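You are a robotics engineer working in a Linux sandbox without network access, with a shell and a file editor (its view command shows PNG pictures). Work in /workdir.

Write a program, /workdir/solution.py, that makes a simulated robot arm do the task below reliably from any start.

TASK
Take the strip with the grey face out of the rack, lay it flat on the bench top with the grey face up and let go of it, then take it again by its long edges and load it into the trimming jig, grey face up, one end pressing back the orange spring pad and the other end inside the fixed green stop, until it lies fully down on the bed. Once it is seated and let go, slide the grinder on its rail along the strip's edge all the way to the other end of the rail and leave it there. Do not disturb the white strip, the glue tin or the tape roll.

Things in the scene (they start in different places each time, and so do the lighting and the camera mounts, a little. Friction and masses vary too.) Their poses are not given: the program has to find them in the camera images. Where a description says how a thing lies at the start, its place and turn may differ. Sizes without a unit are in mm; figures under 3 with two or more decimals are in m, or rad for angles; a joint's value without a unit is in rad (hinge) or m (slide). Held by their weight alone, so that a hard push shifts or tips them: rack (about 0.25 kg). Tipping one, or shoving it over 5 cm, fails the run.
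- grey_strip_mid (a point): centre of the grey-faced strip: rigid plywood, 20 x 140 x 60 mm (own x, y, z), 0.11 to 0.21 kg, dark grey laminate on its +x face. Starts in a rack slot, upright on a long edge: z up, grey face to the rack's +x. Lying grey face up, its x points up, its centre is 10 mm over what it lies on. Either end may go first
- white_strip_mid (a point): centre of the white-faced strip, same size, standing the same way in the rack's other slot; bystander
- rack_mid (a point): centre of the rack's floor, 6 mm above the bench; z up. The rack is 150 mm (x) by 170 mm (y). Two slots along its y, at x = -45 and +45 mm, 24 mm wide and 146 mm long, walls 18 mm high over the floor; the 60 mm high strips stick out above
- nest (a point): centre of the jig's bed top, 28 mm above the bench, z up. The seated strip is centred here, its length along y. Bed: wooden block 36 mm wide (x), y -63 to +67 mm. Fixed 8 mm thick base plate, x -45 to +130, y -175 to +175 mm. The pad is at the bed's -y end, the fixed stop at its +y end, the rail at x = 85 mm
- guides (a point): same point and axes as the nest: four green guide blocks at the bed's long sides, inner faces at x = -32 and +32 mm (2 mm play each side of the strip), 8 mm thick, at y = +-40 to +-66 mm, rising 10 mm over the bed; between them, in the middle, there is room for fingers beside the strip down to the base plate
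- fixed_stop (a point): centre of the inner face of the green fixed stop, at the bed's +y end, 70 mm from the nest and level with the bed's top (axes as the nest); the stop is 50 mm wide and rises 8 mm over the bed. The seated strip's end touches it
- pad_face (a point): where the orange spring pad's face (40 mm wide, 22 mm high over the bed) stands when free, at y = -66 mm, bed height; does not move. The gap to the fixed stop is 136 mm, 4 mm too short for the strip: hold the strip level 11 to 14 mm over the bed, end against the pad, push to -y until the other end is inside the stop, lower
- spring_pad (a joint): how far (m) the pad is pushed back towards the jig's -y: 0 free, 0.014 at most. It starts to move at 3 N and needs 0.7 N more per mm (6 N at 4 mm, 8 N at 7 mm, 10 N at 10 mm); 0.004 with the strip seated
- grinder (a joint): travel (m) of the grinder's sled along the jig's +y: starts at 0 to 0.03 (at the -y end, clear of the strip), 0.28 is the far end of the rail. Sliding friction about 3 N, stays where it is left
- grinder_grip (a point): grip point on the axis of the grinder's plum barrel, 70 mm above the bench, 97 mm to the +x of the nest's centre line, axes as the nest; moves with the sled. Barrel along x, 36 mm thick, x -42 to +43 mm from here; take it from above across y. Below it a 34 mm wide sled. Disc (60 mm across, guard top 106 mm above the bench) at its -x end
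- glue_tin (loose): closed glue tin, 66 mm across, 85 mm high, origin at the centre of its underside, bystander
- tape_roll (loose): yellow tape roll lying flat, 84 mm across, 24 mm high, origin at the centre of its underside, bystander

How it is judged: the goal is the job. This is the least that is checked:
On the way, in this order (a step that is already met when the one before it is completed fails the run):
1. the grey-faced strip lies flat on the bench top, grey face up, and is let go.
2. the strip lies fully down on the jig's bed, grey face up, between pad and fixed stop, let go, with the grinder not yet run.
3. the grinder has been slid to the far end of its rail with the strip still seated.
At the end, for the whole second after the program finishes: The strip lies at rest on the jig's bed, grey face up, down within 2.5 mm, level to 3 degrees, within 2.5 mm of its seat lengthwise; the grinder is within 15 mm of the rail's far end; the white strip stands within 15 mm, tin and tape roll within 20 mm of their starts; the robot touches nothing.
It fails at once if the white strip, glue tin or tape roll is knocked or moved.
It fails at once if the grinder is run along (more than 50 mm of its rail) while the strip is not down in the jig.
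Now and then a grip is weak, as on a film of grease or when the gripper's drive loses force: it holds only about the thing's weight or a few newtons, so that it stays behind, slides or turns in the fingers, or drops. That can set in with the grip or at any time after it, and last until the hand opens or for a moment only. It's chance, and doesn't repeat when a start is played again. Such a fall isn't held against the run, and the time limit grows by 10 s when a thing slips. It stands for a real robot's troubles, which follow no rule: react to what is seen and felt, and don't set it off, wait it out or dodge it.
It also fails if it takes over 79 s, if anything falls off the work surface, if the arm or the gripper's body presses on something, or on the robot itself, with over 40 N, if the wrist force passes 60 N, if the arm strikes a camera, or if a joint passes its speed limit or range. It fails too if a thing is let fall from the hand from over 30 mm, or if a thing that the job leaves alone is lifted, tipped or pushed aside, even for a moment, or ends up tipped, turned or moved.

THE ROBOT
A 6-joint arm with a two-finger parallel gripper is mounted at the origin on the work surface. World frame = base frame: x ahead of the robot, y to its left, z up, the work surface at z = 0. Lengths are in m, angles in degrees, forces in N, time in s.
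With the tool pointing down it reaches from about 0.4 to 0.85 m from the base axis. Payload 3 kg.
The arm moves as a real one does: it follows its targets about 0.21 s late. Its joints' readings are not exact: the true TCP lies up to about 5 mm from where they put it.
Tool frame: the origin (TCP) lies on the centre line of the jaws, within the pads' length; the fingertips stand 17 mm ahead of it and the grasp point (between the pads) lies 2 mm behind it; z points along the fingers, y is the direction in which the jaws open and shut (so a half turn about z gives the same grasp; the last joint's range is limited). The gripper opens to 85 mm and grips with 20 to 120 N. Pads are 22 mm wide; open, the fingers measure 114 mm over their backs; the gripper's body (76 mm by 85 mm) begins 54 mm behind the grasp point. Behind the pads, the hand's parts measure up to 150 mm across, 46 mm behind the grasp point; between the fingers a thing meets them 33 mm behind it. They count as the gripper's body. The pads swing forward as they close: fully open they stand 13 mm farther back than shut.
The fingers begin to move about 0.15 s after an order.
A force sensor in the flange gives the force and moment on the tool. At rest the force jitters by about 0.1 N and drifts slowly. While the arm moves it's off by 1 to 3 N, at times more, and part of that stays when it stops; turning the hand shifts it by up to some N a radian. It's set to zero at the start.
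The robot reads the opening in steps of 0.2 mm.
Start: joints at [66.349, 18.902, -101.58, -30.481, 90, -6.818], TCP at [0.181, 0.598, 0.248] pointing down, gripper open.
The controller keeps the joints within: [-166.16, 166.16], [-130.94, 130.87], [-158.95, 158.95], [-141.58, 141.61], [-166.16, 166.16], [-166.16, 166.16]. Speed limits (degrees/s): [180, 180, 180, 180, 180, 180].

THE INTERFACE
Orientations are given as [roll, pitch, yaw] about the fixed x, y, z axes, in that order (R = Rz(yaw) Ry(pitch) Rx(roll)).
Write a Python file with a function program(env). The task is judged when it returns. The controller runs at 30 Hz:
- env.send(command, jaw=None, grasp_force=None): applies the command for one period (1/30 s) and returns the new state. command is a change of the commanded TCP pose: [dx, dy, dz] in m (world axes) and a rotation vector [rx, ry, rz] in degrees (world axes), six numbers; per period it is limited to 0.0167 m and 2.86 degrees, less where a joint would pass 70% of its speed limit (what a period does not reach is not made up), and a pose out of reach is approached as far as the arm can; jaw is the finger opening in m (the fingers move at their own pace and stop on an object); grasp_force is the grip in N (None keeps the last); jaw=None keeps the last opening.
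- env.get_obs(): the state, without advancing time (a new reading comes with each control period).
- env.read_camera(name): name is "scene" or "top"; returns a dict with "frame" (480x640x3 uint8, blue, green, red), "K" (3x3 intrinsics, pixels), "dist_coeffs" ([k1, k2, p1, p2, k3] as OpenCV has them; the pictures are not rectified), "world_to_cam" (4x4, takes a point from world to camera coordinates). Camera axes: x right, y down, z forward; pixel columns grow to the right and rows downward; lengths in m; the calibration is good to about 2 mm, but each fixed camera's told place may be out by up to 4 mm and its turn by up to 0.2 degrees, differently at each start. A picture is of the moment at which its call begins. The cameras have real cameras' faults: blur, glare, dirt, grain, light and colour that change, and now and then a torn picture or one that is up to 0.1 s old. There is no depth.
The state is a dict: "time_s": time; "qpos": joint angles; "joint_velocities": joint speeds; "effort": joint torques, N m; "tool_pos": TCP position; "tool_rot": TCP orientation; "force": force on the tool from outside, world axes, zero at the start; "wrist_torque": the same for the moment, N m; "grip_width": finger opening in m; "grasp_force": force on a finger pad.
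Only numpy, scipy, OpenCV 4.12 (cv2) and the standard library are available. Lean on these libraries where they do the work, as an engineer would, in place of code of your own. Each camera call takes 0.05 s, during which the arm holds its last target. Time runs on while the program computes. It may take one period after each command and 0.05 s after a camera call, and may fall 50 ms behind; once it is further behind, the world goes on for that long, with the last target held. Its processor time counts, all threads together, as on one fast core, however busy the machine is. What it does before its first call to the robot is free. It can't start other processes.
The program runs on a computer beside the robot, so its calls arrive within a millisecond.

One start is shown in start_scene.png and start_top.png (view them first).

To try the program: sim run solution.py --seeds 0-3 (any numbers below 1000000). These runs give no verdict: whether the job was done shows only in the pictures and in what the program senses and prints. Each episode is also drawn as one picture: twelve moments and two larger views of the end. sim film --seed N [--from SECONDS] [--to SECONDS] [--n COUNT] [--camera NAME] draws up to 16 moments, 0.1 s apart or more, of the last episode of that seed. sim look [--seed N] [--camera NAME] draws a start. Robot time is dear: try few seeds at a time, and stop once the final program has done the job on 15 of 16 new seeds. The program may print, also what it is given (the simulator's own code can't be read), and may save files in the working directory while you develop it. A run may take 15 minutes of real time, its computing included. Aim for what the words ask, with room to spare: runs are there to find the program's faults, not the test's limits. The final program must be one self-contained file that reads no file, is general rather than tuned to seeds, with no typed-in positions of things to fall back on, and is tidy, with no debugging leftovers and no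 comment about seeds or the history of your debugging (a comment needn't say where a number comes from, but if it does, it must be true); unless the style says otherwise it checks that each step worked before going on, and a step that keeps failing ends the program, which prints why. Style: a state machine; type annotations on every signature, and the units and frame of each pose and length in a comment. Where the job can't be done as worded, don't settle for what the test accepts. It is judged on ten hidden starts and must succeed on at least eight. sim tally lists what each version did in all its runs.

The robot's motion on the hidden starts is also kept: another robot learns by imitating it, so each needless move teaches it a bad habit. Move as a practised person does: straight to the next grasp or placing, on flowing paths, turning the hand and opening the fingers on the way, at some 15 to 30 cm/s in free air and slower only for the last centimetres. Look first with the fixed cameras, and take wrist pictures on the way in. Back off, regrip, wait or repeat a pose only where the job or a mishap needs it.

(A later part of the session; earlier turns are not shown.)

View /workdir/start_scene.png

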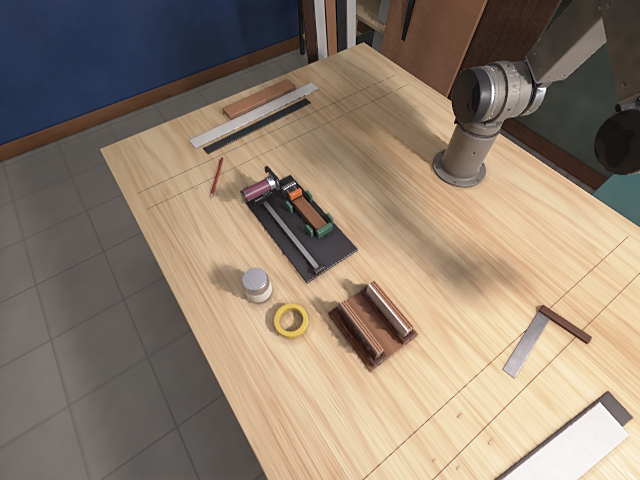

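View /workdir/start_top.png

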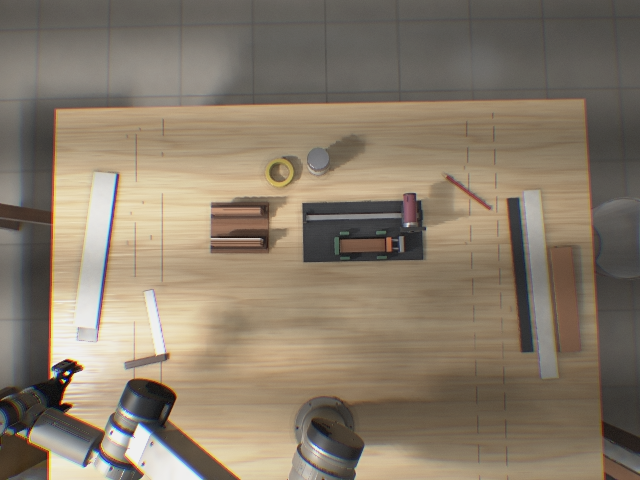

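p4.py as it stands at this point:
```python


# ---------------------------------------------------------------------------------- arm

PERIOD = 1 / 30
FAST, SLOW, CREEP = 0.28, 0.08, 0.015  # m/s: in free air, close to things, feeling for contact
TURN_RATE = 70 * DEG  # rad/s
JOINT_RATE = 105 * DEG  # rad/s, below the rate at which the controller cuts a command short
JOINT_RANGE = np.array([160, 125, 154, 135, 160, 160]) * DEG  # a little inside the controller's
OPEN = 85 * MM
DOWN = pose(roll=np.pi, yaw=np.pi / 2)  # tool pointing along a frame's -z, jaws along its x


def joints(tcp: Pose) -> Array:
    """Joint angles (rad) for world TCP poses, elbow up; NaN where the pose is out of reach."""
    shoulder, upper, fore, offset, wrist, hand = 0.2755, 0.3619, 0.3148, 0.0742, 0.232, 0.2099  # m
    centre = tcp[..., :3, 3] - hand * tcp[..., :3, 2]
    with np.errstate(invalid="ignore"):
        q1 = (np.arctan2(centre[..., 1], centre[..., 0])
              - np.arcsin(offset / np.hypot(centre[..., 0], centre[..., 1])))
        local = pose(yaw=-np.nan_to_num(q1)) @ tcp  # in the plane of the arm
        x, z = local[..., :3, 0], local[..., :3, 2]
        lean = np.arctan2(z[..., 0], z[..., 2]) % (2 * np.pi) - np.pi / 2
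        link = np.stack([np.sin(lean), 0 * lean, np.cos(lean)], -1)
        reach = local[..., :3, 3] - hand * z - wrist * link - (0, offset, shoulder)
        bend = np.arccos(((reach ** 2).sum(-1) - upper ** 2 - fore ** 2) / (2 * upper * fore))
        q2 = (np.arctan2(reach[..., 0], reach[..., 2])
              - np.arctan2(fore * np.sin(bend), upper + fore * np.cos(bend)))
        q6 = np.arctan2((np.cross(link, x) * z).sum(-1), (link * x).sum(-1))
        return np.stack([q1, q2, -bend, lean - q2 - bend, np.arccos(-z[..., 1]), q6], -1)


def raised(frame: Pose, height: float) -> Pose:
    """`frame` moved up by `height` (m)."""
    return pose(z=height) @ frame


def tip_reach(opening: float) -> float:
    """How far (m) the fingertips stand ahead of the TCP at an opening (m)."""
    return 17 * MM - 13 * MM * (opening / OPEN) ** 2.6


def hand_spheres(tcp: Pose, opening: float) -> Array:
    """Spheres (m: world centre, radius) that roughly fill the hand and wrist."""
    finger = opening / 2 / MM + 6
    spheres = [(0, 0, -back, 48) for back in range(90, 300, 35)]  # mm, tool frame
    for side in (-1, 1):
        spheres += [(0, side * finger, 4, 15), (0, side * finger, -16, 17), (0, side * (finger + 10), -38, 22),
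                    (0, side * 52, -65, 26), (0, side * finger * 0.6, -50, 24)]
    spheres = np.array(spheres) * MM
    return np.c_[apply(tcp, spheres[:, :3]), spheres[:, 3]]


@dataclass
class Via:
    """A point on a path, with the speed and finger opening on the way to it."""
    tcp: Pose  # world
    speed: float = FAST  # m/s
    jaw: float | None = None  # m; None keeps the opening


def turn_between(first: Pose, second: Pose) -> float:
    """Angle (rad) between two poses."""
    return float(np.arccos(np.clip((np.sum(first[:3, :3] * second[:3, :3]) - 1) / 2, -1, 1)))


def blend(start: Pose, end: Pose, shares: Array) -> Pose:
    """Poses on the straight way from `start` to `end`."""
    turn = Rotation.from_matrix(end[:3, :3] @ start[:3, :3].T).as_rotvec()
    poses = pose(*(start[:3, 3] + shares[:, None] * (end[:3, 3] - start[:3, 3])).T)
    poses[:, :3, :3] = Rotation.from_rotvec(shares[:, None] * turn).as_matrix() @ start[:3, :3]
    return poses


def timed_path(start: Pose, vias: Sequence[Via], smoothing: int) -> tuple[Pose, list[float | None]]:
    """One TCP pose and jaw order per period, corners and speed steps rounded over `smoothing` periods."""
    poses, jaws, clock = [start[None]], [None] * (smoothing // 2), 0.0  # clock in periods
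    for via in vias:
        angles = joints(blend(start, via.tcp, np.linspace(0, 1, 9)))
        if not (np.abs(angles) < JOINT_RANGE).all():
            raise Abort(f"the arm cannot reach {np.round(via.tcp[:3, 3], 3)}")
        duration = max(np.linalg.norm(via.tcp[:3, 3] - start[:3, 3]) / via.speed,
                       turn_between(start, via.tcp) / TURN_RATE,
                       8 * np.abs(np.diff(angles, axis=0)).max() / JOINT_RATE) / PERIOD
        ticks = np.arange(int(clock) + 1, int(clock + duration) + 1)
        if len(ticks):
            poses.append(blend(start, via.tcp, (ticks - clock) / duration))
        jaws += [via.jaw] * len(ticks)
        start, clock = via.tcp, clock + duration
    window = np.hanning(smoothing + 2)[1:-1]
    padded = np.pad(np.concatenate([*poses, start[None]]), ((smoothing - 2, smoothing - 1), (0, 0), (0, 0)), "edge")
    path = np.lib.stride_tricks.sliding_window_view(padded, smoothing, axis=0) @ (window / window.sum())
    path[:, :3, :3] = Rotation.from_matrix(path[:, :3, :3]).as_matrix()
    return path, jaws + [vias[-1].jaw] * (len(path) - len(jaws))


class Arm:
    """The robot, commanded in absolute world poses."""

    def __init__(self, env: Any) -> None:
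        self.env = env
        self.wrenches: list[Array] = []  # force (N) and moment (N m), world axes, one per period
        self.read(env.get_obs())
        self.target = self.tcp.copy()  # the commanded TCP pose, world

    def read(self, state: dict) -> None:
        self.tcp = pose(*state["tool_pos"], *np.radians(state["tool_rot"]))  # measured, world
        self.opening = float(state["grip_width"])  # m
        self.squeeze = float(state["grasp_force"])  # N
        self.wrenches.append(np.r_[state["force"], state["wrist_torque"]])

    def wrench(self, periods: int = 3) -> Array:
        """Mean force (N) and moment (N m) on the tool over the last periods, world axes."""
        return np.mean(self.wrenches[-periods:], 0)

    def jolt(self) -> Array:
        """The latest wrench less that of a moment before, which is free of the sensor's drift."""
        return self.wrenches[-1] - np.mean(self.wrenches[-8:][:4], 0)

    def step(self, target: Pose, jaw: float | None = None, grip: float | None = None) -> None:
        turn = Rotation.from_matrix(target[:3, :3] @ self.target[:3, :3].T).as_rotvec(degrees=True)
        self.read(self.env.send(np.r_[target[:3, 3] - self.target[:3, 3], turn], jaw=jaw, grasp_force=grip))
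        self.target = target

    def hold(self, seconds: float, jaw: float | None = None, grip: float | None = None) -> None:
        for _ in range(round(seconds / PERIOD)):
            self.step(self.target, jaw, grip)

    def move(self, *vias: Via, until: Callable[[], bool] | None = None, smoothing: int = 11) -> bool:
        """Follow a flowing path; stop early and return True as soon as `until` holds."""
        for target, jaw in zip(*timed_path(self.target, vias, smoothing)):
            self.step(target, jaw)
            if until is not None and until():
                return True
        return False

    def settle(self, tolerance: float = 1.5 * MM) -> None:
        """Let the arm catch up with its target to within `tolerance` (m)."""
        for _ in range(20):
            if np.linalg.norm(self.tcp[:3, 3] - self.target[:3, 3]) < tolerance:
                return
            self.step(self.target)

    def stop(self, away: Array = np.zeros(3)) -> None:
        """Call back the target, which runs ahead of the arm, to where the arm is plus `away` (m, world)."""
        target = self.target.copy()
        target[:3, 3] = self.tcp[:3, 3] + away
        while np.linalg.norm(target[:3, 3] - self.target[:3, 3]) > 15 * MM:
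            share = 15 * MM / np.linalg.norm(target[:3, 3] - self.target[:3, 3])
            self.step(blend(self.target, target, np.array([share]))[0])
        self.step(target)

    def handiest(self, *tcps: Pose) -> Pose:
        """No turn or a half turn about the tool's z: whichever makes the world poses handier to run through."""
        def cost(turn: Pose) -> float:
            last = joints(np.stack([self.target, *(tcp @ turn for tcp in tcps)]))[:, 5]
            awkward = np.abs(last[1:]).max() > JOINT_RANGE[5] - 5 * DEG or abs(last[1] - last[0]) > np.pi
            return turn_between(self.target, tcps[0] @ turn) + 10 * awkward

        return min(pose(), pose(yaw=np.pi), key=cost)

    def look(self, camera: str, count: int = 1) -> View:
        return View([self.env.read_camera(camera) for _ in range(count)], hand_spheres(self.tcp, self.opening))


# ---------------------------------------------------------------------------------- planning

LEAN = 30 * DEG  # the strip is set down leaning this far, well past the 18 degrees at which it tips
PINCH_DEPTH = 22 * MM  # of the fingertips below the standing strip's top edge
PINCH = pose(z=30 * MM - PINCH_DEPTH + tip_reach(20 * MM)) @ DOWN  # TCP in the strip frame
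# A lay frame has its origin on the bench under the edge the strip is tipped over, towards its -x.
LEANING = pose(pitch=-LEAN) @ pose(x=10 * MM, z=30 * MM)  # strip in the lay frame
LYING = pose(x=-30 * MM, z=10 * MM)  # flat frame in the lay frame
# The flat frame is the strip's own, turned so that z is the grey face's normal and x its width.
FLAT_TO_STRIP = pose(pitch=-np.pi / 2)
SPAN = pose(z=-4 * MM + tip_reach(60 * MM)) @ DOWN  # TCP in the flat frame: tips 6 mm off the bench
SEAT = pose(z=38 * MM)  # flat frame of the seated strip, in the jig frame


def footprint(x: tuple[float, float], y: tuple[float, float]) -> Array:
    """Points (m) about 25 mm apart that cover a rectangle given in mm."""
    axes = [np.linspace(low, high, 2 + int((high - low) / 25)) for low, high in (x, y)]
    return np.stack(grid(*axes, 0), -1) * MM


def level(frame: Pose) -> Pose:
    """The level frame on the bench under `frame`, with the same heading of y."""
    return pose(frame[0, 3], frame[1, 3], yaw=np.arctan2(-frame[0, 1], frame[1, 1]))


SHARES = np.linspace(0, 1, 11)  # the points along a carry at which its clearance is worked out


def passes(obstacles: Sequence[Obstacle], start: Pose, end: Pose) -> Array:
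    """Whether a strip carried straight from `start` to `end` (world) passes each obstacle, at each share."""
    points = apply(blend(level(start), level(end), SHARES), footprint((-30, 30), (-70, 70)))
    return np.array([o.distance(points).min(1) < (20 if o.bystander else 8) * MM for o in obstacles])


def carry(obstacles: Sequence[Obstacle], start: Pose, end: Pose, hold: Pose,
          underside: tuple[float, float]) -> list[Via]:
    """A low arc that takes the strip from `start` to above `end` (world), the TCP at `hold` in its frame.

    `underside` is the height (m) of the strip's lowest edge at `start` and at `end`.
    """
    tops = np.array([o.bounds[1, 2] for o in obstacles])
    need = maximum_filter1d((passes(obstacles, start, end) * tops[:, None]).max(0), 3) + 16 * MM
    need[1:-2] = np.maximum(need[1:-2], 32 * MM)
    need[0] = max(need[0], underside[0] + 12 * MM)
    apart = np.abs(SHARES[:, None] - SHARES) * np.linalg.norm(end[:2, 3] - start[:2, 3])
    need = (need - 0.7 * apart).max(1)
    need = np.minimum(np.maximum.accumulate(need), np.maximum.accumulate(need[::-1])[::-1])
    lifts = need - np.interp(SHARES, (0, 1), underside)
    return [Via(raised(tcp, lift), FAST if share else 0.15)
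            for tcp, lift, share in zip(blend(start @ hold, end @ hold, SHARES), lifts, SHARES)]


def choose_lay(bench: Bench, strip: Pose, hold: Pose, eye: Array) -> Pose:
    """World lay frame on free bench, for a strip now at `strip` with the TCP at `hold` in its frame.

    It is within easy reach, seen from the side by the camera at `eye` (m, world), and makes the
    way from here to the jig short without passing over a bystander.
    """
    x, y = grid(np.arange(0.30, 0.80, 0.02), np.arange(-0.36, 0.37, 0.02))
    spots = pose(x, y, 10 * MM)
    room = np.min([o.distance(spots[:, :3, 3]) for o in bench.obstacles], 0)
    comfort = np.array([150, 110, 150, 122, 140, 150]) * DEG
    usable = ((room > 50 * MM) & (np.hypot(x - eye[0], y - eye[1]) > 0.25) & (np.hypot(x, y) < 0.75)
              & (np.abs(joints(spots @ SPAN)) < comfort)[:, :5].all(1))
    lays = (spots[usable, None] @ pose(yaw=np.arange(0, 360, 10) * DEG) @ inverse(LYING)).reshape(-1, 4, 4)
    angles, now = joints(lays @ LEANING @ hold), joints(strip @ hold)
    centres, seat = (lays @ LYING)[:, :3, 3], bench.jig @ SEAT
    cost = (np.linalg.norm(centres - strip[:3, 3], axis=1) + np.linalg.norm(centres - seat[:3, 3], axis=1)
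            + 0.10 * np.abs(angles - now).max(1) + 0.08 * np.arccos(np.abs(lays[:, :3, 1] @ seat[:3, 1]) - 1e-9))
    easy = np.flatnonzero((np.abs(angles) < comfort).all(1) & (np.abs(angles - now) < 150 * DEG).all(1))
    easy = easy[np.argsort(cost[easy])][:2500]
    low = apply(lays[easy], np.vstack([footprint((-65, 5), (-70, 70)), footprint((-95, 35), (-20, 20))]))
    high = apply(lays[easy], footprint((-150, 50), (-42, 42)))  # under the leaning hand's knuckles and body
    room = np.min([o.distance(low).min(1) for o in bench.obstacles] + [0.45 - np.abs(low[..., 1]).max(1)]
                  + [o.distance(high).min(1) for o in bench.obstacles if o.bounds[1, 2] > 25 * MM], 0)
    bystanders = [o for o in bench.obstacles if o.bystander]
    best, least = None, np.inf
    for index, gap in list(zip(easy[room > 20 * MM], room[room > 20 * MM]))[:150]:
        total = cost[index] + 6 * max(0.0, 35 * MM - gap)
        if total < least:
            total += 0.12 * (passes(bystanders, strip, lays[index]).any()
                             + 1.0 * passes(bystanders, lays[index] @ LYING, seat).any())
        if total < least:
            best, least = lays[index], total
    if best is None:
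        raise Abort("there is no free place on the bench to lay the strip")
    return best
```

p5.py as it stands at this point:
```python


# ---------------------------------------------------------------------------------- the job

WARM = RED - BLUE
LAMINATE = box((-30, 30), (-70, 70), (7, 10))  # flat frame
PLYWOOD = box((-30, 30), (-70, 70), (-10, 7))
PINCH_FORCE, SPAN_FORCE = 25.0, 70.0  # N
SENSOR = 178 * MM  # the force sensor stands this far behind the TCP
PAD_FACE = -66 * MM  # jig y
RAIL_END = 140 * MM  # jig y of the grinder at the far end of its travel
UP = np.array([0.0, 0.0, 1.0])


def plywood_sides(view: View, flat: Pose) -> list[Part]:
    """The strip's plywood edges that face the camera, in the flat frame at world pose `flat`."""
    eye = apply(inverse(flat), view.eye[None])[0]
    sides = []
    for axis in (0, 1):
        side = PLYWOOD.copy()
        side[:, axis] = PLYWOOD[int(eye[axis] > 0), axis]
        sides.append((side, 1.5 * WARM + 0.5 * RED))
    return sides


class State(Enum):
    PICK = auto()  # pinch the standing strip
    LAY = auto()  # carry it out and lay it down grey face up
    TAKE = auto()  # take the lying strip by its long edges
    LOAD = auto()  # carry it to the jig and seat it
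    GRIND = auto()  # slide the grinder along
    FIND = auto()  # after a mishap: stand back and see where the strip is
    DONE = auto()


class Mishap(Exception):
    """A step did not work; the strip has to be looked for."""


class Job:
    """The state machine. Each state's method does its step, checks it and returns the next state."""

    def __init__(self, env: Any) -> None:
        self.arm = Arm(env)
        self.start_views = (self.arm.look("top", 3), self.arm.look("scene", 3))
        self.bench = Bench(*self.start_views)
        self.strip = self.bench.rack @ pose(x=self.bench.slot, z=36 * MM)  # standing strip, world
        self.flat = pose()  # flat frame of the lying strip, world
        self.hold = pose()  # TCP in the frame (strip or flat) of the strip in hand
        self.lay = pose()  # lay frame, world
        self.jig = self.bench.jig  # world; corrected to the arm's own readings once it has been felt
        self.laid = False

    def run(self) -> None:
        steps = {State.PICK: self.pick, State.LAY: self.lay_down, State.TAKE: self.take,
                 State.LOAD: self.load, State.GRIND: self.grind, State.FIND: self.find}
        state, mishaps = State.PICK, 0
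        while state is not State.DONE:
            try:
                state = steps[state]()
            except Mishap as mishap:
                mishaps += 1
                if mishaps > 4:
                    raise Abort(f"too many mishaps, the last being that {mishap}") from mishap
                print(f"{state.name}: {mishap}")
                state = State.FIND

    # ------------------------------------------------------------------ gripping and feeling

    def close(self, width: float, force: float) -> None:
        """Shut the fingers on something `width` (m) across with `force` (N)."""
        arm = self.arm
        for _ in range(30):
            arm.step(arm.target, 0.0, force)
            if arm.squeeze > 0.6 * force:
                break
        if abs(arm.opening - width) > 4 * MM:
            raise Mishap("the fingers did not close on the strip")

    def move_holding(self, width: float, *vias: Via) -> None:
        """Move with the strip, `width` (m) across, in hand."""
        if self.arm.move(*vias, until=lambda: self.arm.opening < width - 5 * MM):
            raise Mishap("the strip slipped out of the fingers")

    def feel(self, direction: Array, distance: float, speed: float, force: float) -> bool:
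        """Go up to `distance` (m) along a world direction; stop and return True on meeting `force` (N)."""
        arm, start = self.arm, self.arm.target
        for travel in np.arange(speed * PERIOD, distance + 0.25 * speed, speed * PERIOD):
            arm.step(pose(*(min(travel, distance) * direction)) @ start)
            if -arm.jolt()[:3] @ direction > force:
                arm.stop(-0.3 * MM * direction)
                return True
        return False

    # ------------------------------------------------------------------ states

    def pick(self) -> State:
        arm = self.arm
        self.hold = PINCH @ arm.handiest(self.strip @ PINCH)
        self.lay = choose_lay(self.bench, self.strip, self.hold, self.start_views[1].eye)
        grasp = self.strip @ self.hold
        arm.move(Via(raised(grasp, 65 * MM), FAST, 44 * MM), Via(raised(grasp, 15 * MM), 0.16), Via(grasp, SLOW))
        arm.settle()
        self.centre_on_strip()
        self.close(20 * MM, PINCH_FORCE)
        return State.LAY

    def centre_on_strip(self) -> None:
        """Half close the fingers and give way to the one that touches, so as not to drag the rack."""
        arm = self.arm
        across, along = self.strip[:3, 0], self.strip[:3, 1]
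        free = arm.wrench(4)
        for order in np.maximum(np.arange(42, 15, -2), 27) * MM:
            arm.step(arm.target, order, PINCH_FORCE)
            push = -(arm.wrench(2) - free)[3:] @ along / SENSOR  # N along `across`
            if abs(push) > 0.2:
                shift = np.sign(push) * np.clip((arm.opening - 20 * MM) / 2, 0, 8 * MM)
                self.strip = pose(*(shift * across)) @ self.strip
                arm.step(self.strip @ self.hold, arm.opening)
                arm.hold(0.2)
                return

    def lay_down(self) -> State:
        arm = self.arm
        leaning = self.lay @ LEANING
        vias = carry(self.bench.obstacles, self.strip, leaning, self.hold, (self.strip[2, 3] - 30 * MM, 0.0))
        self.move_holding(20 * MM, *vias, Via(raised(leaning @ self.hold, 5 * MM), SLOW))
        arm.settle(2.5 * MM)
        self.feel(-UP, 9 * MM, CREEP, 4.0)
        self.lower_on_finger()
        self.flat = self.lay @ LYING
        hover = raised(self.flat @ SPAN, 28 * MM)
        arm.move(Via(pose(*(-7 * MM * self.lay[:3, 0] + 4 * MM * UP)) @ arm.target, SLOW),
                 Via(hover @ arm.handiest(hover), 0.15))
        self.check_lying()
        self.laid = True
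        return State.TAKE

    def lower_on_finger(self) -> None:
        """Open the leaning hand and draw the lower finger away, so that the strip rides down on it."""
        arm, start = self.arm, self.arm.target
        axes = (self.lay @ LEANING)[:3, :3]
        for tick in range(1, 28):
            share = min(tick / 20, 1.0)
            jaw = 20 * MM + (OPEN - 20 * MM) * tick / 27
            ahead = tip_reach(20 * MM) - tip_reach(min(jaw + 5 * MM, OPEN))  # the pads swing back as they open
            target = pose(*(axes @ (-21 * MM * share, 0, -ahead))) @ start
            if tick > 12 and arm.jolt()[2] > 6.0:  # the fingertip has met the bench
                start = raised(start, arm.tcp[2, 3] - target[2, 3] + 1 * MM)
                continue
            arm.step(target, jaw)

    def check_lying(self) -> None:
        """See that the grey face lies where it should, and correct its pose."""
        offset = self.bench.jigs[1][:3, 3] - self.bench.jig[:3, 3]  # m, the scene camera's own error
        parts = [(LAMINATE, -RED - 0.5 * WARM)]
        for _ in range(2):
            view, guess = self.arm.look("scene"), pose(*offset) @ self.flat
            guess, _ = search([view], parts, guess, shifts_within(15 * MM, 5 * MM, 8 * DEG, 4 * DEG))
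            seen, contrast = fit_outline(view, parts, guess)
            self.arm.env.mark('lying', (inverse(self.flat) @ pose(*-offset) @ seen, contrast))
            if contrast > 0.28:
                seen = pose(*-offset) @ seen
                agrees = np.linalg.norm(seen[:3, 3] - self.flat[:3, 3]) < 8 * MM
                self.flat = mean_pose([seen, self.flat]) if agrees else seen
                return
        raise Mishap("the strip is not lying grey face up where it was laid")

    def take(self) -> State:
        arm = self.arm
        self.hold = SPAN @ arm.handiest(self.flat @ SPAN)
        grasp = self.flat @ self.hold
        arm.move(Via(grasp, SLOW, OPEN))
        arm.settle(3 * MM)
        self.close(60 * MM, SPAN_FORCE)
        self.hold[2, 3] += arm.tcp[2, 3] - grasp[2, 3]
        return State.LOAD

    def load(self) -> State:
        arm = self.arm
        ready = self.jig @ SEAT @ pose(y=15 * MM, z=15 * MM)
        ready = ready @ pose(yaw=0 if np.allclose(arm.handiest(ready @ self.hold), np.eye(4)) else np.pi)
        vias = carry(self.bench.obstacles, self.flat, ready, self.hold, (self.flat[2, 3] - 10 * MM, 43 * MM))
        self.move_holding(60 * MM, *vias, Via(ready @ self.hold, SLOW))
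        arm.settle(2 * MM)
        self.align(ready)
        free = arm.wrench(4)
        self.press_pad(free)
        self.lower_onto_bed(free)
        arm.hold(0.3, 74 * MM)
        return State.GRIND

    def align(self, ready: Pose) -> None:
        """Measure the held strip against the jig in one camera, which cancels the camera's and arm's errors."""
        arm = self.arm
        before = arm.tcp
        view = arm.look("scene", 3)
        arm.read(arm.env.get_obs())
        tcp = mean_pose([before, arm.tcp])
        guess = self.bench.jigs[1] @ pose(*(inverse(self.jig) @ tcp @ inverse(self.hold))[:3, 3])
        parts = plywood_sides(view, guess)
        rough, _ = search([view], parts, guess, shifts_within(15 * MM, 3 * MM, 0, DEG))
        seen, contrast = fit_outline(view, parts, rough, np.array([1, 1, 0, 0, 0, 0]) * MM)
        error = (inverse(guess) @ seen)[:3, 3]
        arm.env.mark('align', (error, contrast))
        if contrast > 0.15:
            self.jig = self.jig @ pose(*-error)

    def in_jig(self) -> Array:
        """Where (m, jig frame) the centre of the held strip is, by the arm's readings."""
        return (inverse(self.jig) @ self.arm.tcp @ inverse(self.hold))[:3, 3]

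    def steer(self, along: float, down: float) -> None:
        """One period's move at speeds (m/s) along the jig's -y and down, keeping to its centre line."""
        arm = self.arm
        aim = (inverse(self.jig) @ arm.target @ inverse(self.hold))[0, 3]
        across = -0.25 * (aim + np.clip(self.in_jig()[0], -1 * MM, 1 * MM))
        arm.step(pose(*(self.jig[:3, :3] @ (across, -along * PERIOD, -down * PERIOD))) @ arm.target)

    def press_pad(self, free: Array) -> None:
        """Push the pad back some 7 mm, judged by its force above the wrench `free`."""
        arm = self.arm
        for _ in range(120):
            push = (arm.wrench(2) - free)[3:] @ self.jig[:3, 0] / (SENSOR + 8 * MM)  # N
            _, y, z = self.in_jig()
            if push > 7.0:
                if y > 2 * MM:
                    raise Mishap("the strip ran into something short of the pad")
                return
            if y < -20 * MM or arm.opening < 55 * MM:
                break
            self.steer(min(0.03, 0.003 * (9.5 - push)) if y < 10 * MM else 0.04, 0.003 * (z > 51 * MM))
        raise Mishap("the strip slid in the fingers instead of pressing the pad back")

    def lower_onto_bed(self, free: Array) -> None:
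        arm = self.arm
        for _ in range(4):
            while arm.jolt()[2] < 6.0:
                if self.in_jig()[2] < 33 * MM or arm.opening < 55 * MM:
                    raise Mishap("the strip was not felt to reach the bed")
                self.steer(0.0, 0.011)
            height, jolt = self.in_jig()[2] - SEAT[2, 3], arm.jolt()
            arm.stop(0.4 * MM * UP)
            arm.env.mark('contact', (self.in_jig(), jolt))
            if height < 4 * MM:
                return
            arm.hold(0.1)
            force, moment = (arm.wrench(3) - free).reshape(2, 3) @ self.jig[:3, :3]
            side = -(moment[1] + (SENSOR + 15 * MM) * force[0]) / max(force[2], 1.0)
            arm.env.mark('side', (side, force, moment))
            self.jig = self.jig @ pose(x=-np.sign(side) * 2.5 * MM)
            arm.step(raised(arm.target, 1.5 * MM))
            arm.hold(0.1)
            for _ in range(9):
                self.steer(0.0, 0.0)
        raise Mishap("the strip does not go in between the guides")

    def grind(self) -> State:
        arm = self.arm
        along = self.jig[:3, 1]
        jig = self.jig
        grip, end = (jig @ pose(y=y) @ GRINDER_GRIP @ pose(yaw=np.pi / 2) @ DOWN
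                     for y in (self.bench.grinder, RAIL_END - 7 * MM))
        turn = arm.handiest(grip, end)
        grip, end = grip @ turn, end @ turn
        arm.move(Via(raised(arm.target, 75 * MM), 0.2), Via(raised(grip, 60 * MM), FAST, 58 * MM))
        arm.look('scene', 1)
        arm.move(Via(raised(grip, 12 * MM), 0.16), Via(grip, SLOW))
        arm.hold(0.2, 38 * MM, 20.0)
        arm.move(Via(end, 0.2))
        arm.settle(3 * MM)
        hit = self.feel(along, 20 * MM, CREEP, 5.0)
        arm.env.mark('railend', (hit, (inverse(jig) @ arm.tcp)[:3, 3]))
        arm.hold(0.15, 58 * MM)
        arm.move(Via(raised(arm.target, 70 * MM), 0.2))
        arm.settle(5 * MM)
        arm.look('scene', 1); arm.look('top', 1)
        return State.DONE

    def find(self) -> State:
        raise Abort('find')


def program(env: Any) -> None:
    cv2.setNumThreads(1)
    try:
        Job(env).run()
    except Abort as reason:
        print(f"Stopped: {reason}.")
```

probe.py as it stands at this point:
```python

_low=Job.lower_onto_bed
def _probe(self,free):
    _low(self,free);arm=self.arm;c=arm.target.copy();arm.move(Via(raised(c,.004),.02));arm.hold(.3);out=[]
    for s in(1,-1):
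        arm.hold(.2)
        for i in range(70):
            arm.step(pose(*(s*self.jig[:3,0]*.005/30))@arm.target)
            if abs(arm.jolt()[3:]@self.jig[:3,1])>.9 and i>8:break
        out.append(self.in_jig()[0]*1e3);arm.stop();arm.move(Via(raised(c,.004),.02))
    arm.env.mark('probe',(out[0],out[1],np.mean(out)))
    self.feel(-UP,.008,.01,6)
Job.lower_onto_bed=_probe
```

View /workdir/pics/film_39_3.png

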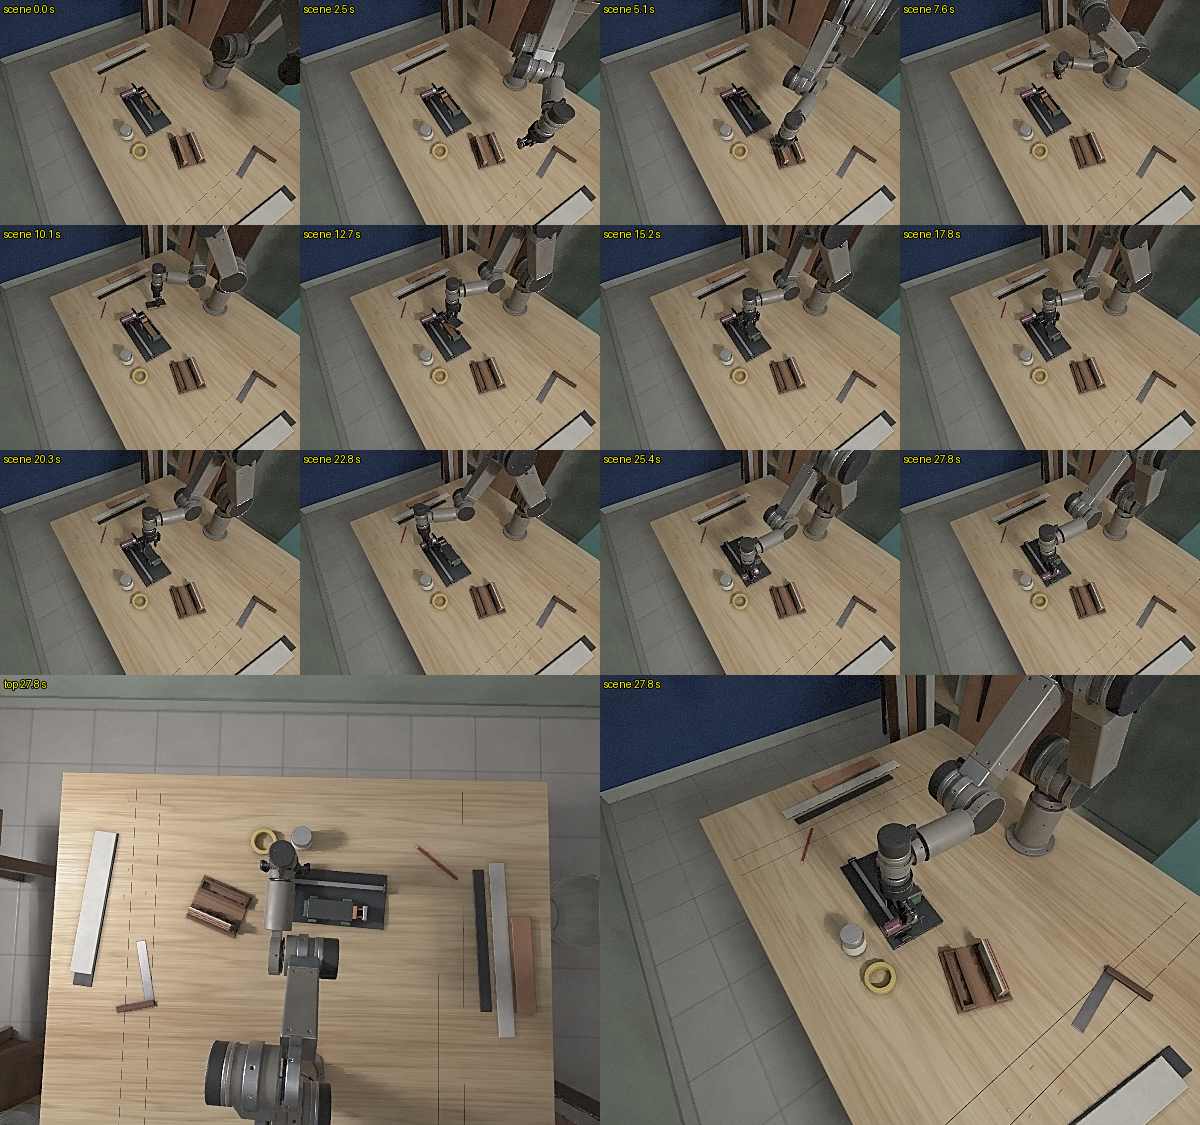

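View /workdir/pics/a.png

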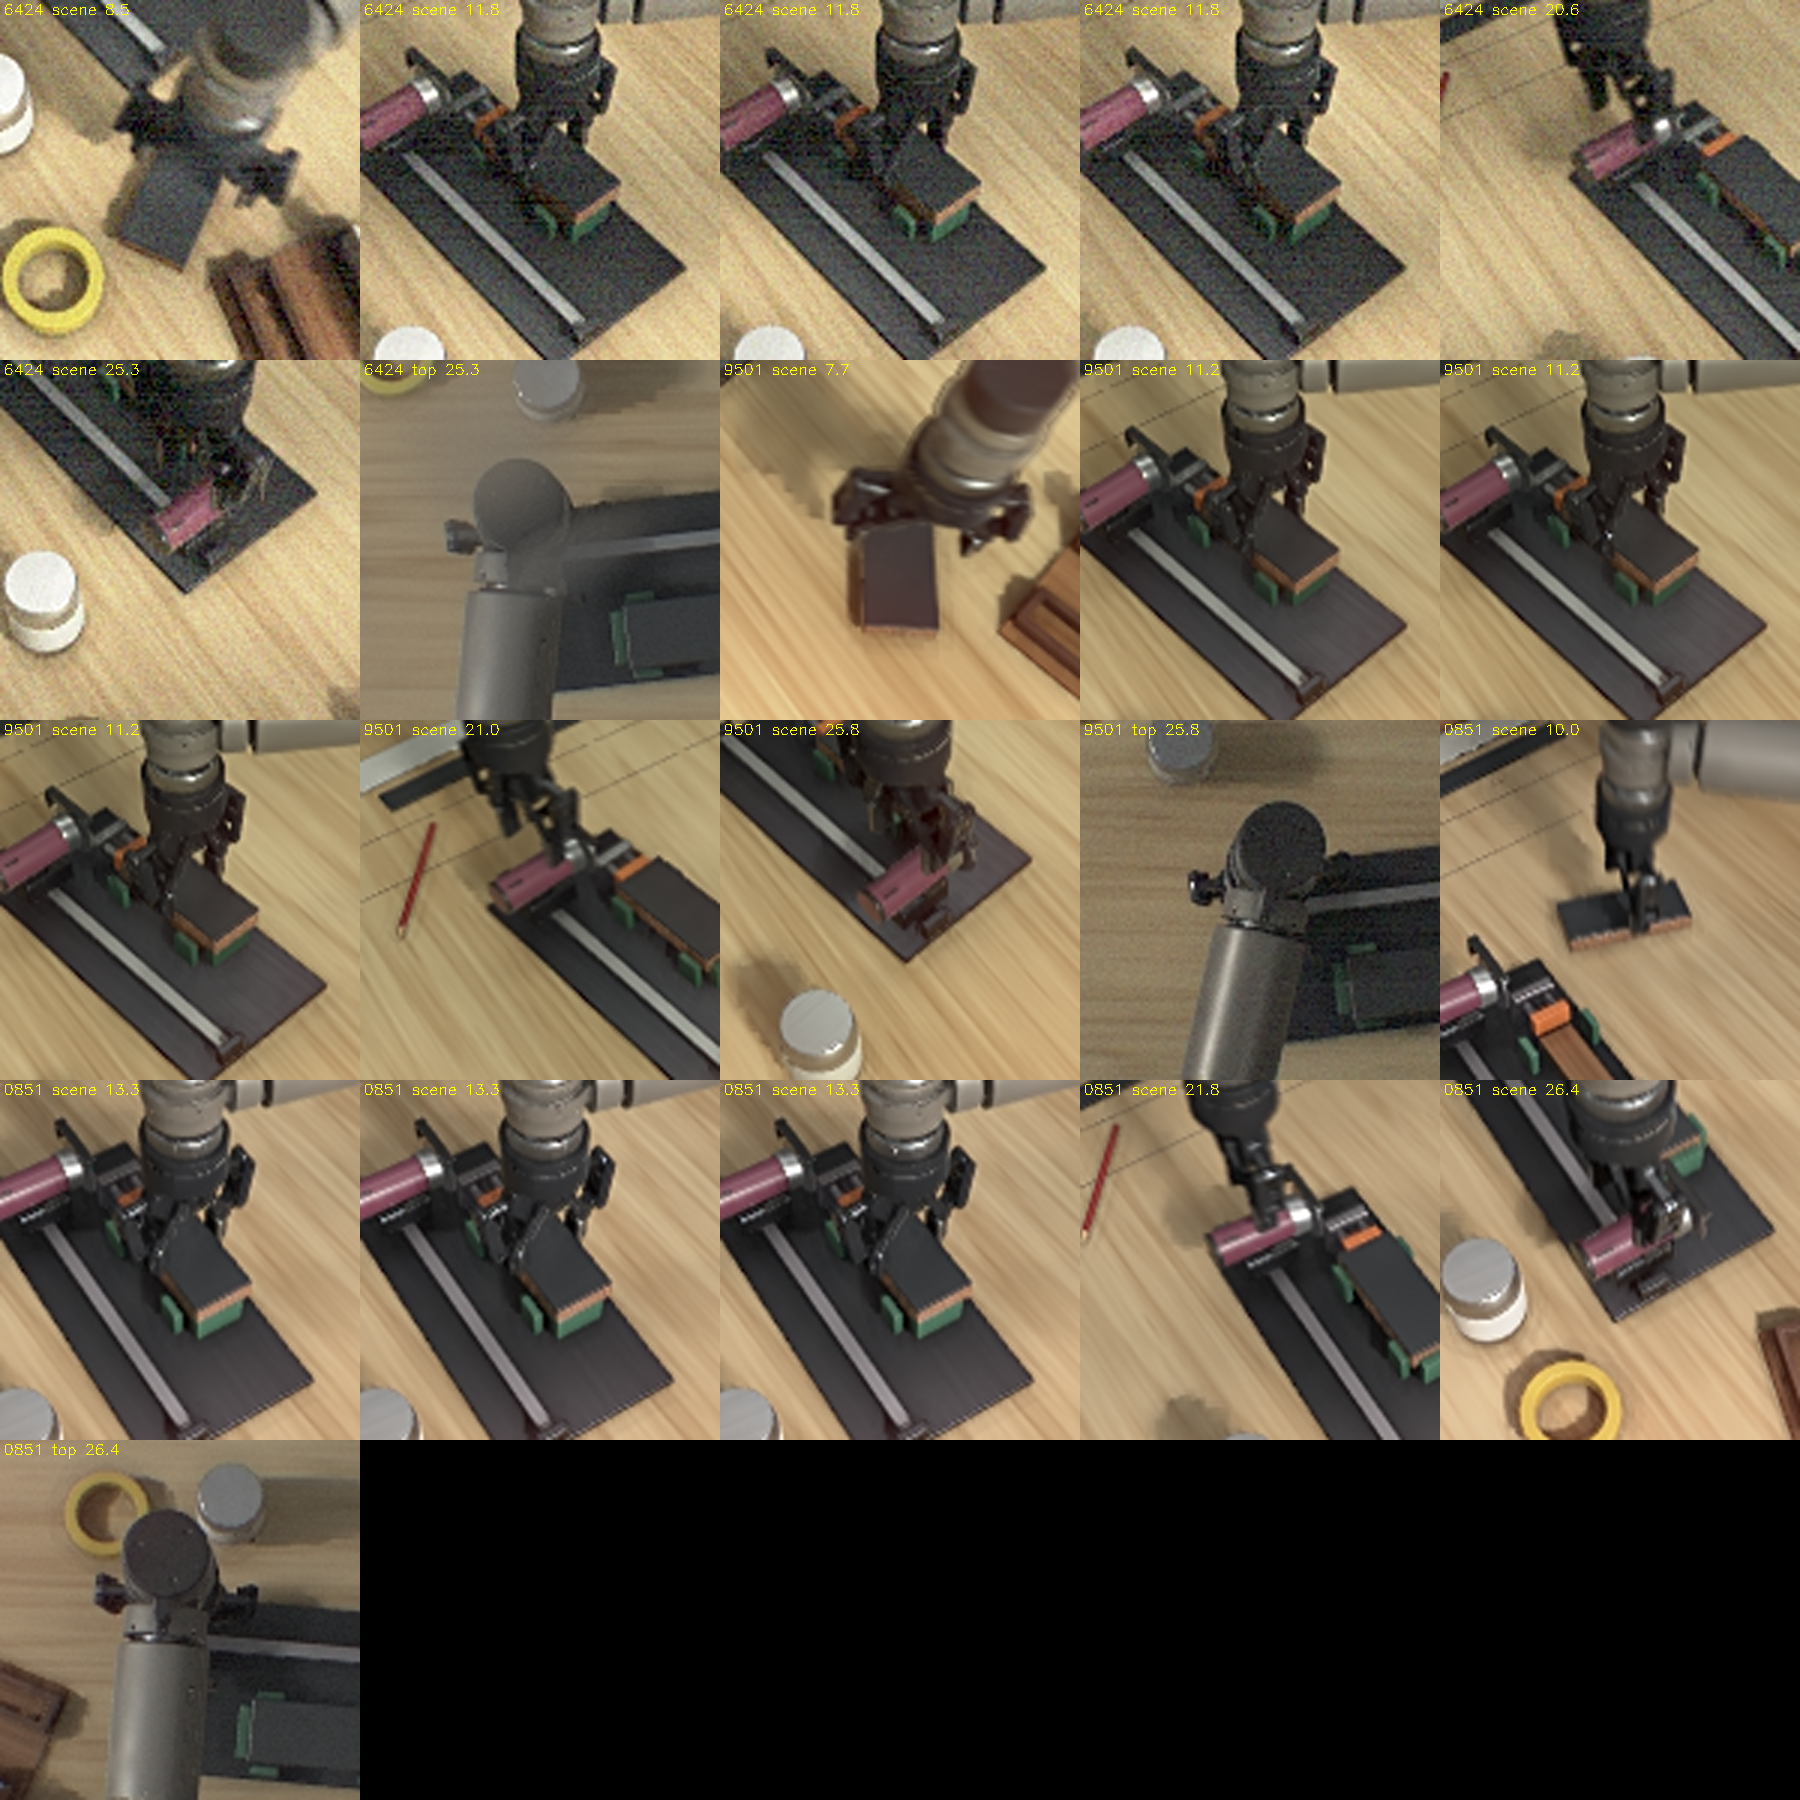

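```bash
cd /workdir; python3 - <<'E'
s=open('p4.py').read()
s=s.replace("[160, 125, 154, 135, 160, 160]","[160, 125, 157, 139, 160, 160]").replace("[150, 110, 150, 122, 140, 150]","[150, 110, 152, 128, 140, 150]").replace("eye[1]) > 0.25","eye[1]) > 0.2")
s=s.replace("need[0] = max(need[0], underside[0] + 12 * MM)","need[0] = max(need[0] + 8 * MM, underside[0] + 20 * MM)  # allows for the rounding of the corner")
s=s.replace("FAST if share else 0.15)","FAST if share > 0.1 else 0.16)")
open('p4.py','w').write(s)
s=open('p5.py').read()
s=s.replace("""            if push > 7.0:
                if y > 2 * MM:""","""            if push > 6.3:
                if y > 6 * MM:""").replace("min(0.03, 0.003 * (9.5 - push))","min(0.025, 0.003 * (8.6 - push))")
s=s.replace("""        raise Abort('find')
""","""        arm = self.arm
        lost = arm.tcp
        arm.env.mark('lost', (lost,))
        arm.stop()
        arm.hold(0.4 if arm.opening > 15 * MM else 0.1, OPEN)
        bearing = min(np.arctan2(lost[1, 3], lost[0, 3]) + 38 * DEG, 80 * DEG)
        aside = pose(yaw=bearing) @ pose(x=0.46, z=0.18) @ DOWN
        aside[:3, :3] = (level(arm.target @ inverse(DOWN)) @ DOWN)[:3, :3]
        arm.move(Via(raised(arm.target, max(0.0, 0.13 - arm.target[2, 3])), 0.2), Via(aside))
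        arm.settle(20 * MM)
        arm.look('top', 3); arm.look('scene', 3)
        raise Abort('find')
""")
open('p5.py','w').write(s)
s=open('probe.py').read()
s=s.replace("raised(c,.004)","raised(c,.006)").replace(">.9 and i>8",">1.0 and i>8 and abs((arm.wrench(1)-free)[3:]@self.jig[:3,1])>1.5").replace("range(70)","range(60)").replace(".005/30",".006/30")
s=s.replace("    self.feel(-UP,.008,.01,6)","    self.feel(-UP,.008,.01,6);raise Abort('probed')")
open('probe.py','w').write(s)
E
cat > inject.py <<'E'

def _setup(e):
    import os
    st={}
    def hook(s,c,jaw,f):
        if 'plan' not in st:
            k=int(s.pics[0][3]['world_to_cam'][0,3]*1e7)%10000
            st['plan']=_PLANS[k%len(_PLANS)];print('inject',st['plan'])
        name,dt=st['plan']
        t=[m[2] for m in s.marks if m[0]==name]
        if t and 'done' not in st:
            a=s.o['time_s']-t[0]-dt
            if a>0:
                st.setdefault('w',s.o['grip_width'])
                if a>.3: st['done']=1;return c,0.0,f
                return c,st['w']+.012,f
        return c,jaw,f
    e.hook=hook
E
cat > mk.sh <<'E'
#!/bin/bash
# usage: mk.sh [extra files]
cat p1.py p2.py p3.py p4.py p5.py "$@" wrap.py > dev.py
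E
chmod +x mk.sh
echo "_PLANS=[('lay_down',.55),('lay_down',.8),('lay_down',1.05)]" > plan.py; ./mk.sh inject.py plan.py; sim run dev.py --seeds 4-7 | grep -v drawn
echo "_PLANS=[('load',1.0),('load',1.35),('press_pad',0)]" > plan.py; ./mk.sh inject.py plan.py; sim run dev.py --seeds 8-11 | grep -v drawn
```

```text
seed 4: ran (8.92 s, 0.12 s of it while the program computed)
  peaks (forces smoothed over 0.04 s; joint_speed as a share of its limit): {'wrist_N': 16.31, 'joint_speed': 0.47}
  printed:
    inject ('lay_down', 0.55)
    LAY: the strip slipped out of the fingers
     5.2 lost [561.5 196.   94.9 161.2  -0.8  96.6]
    Stopped: find.
    log 1599 pick@0.0 centre_on_strip@3.2 close@3.8 lay_down@4.0 find@5.2
seed 5: ran (8.18 s, 0.42 s of it while the program computed)
  peaks (forces smoothed over 0.04 s; joint_speed as a share of its limit): {'wrist_N': 4.08, 'joint_speed': 0.24}
  printed:
    inject ('lay_down', 0.55)
    LAY: the strip slipped out of the fingers
     4.9 lost [362.3 291.5 131.4 168.8   3.2  56.6]
    Stopped: find.
    log 3969 pick@0.0 centre_on_strip@3.0 close@3.5 lay_down@3.7 find@4.9
seed 6: ran (8.52 s, 0.28 s of it while the program computed)
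  peaks (forces smoothed over 0.04 s; joint_speed as a share of its limit): {'wrist_N': 2.98, 'joint_speed': 0.41}
  printed:
    inject ('lay_down', 0.55)
    LAY: the strip slipped out of the fingers
     5.1 lost [328.3 315.2  79.4 154.5   1.1  62.6]
    Stopped: find.
    log 2463 pick@0.0 centre_on_strip@3.2 close@3.7 lay_down@3.9 find@5.1
seed 7: ran (8.74 s, 0.38 s of it while the program computed)
  peaks (forces smoothed over 0.04 s; joint_speed as a share of its limit): {'wrist_N': 4.25, 'joint_speed': 0.34}
  printed:
    inject ('lay_down', 0.8)
    LAY: the strip slipped out of the fingers
     5.2 lost [446.7 243.4  81.5 154.4   1.5  57.2]
    Stopped: find.
    log 8689 pick@0.0 centre_on_strip@3.1 close@3.5 lay_down@3.8 find@5.2
4 run
seed 8: ran (5.47 s, 0.4 s of it while the program computed)
  peaks (forces smoothed over 0.04 s; joint_speed as a share of its limit): {'wrist_N': 2.21, 'joint_speed': 0.24}
  printed:
    inject ('load', 1.35)
    Stopped: the arm cannot reach [0.36 0.1  0.09].
    log 3919 pick@0.0 centre_on_strip@3.5 close@3.9 lay_down@4.2
seed 9: stopped at 12.82 s: the force at the wrist passed 60 N (12.82 s, 0.37 s of it while the program computed)
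  peaks (forces smoothed over 0.04 s; joint_speed as a share of its limit): {'wrist_N': 63.07, 'joint_speed': 0.56}
  printed:
    inject ('load', 1.35)
     9.0 lying [1.2 1.2 0.  0.  0.  0.7] 0.5666
    log 4756 pick@0.0 centre_on_strip@3.4 close@3.9 lay_down@4.1 feel@6.5 lower_on_finger@7.0 check_lying@9.0 take@9.0 close@9.8 load@10.2 align@12.8
seed 10: ran (16.95 s, 0.28 s of it while the program computed)
  peaks (forces smoothed over 0.04 s; joint_speed as a share of its limit): {'wrist_N': 39.17, 'joint_speed': 0.46}
  printed:
    inject ('load', 1.35)
     8.9 lying [ 0.7 -4.6  0.   0.   0.   0.4] 0.5282
     12.8 align [ 5.  14.4  0. ] 0.3441
    LOAD: the strip ran into something short of the pad
     12.9 lost [ 570.5 -149.3   65.1  179.6   -0.2   83.9]
    Stopped: find.
    log 1435 pick@0.0 centre_on_strip@3.9 close@4.3 lay_down@4.5 feel@6.6 lower_on_finger@7.2 check_lying@8.9 take@8.9 close@9.8 load@10.2 align@12.6 press_pad@12.8 find@12.9
seed 11: stopped at 12.01 s: the force at the wrist passed 60 N (12.01 s, 0.42 s of it while the program computed)
  peaks (forces smoothed over 0.04 s; joint_speed as a share of its limit): {'wrist_N': 60.06, 'joint_speed': 0.57}
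  printed:
    inject ('load', 1.35)
     8.7 lying [ 0.3 -0.2  0.   0.   0.   0.4] 0.5707
    log 9949 pick@0.0 centre_on_strip@3.2 close@3.8 lay_down@4.1 feel@6.3 lower_on_finger@6.9 check_lying@8.7 take@8.7 close@9.6 load@9.9
4 run
```

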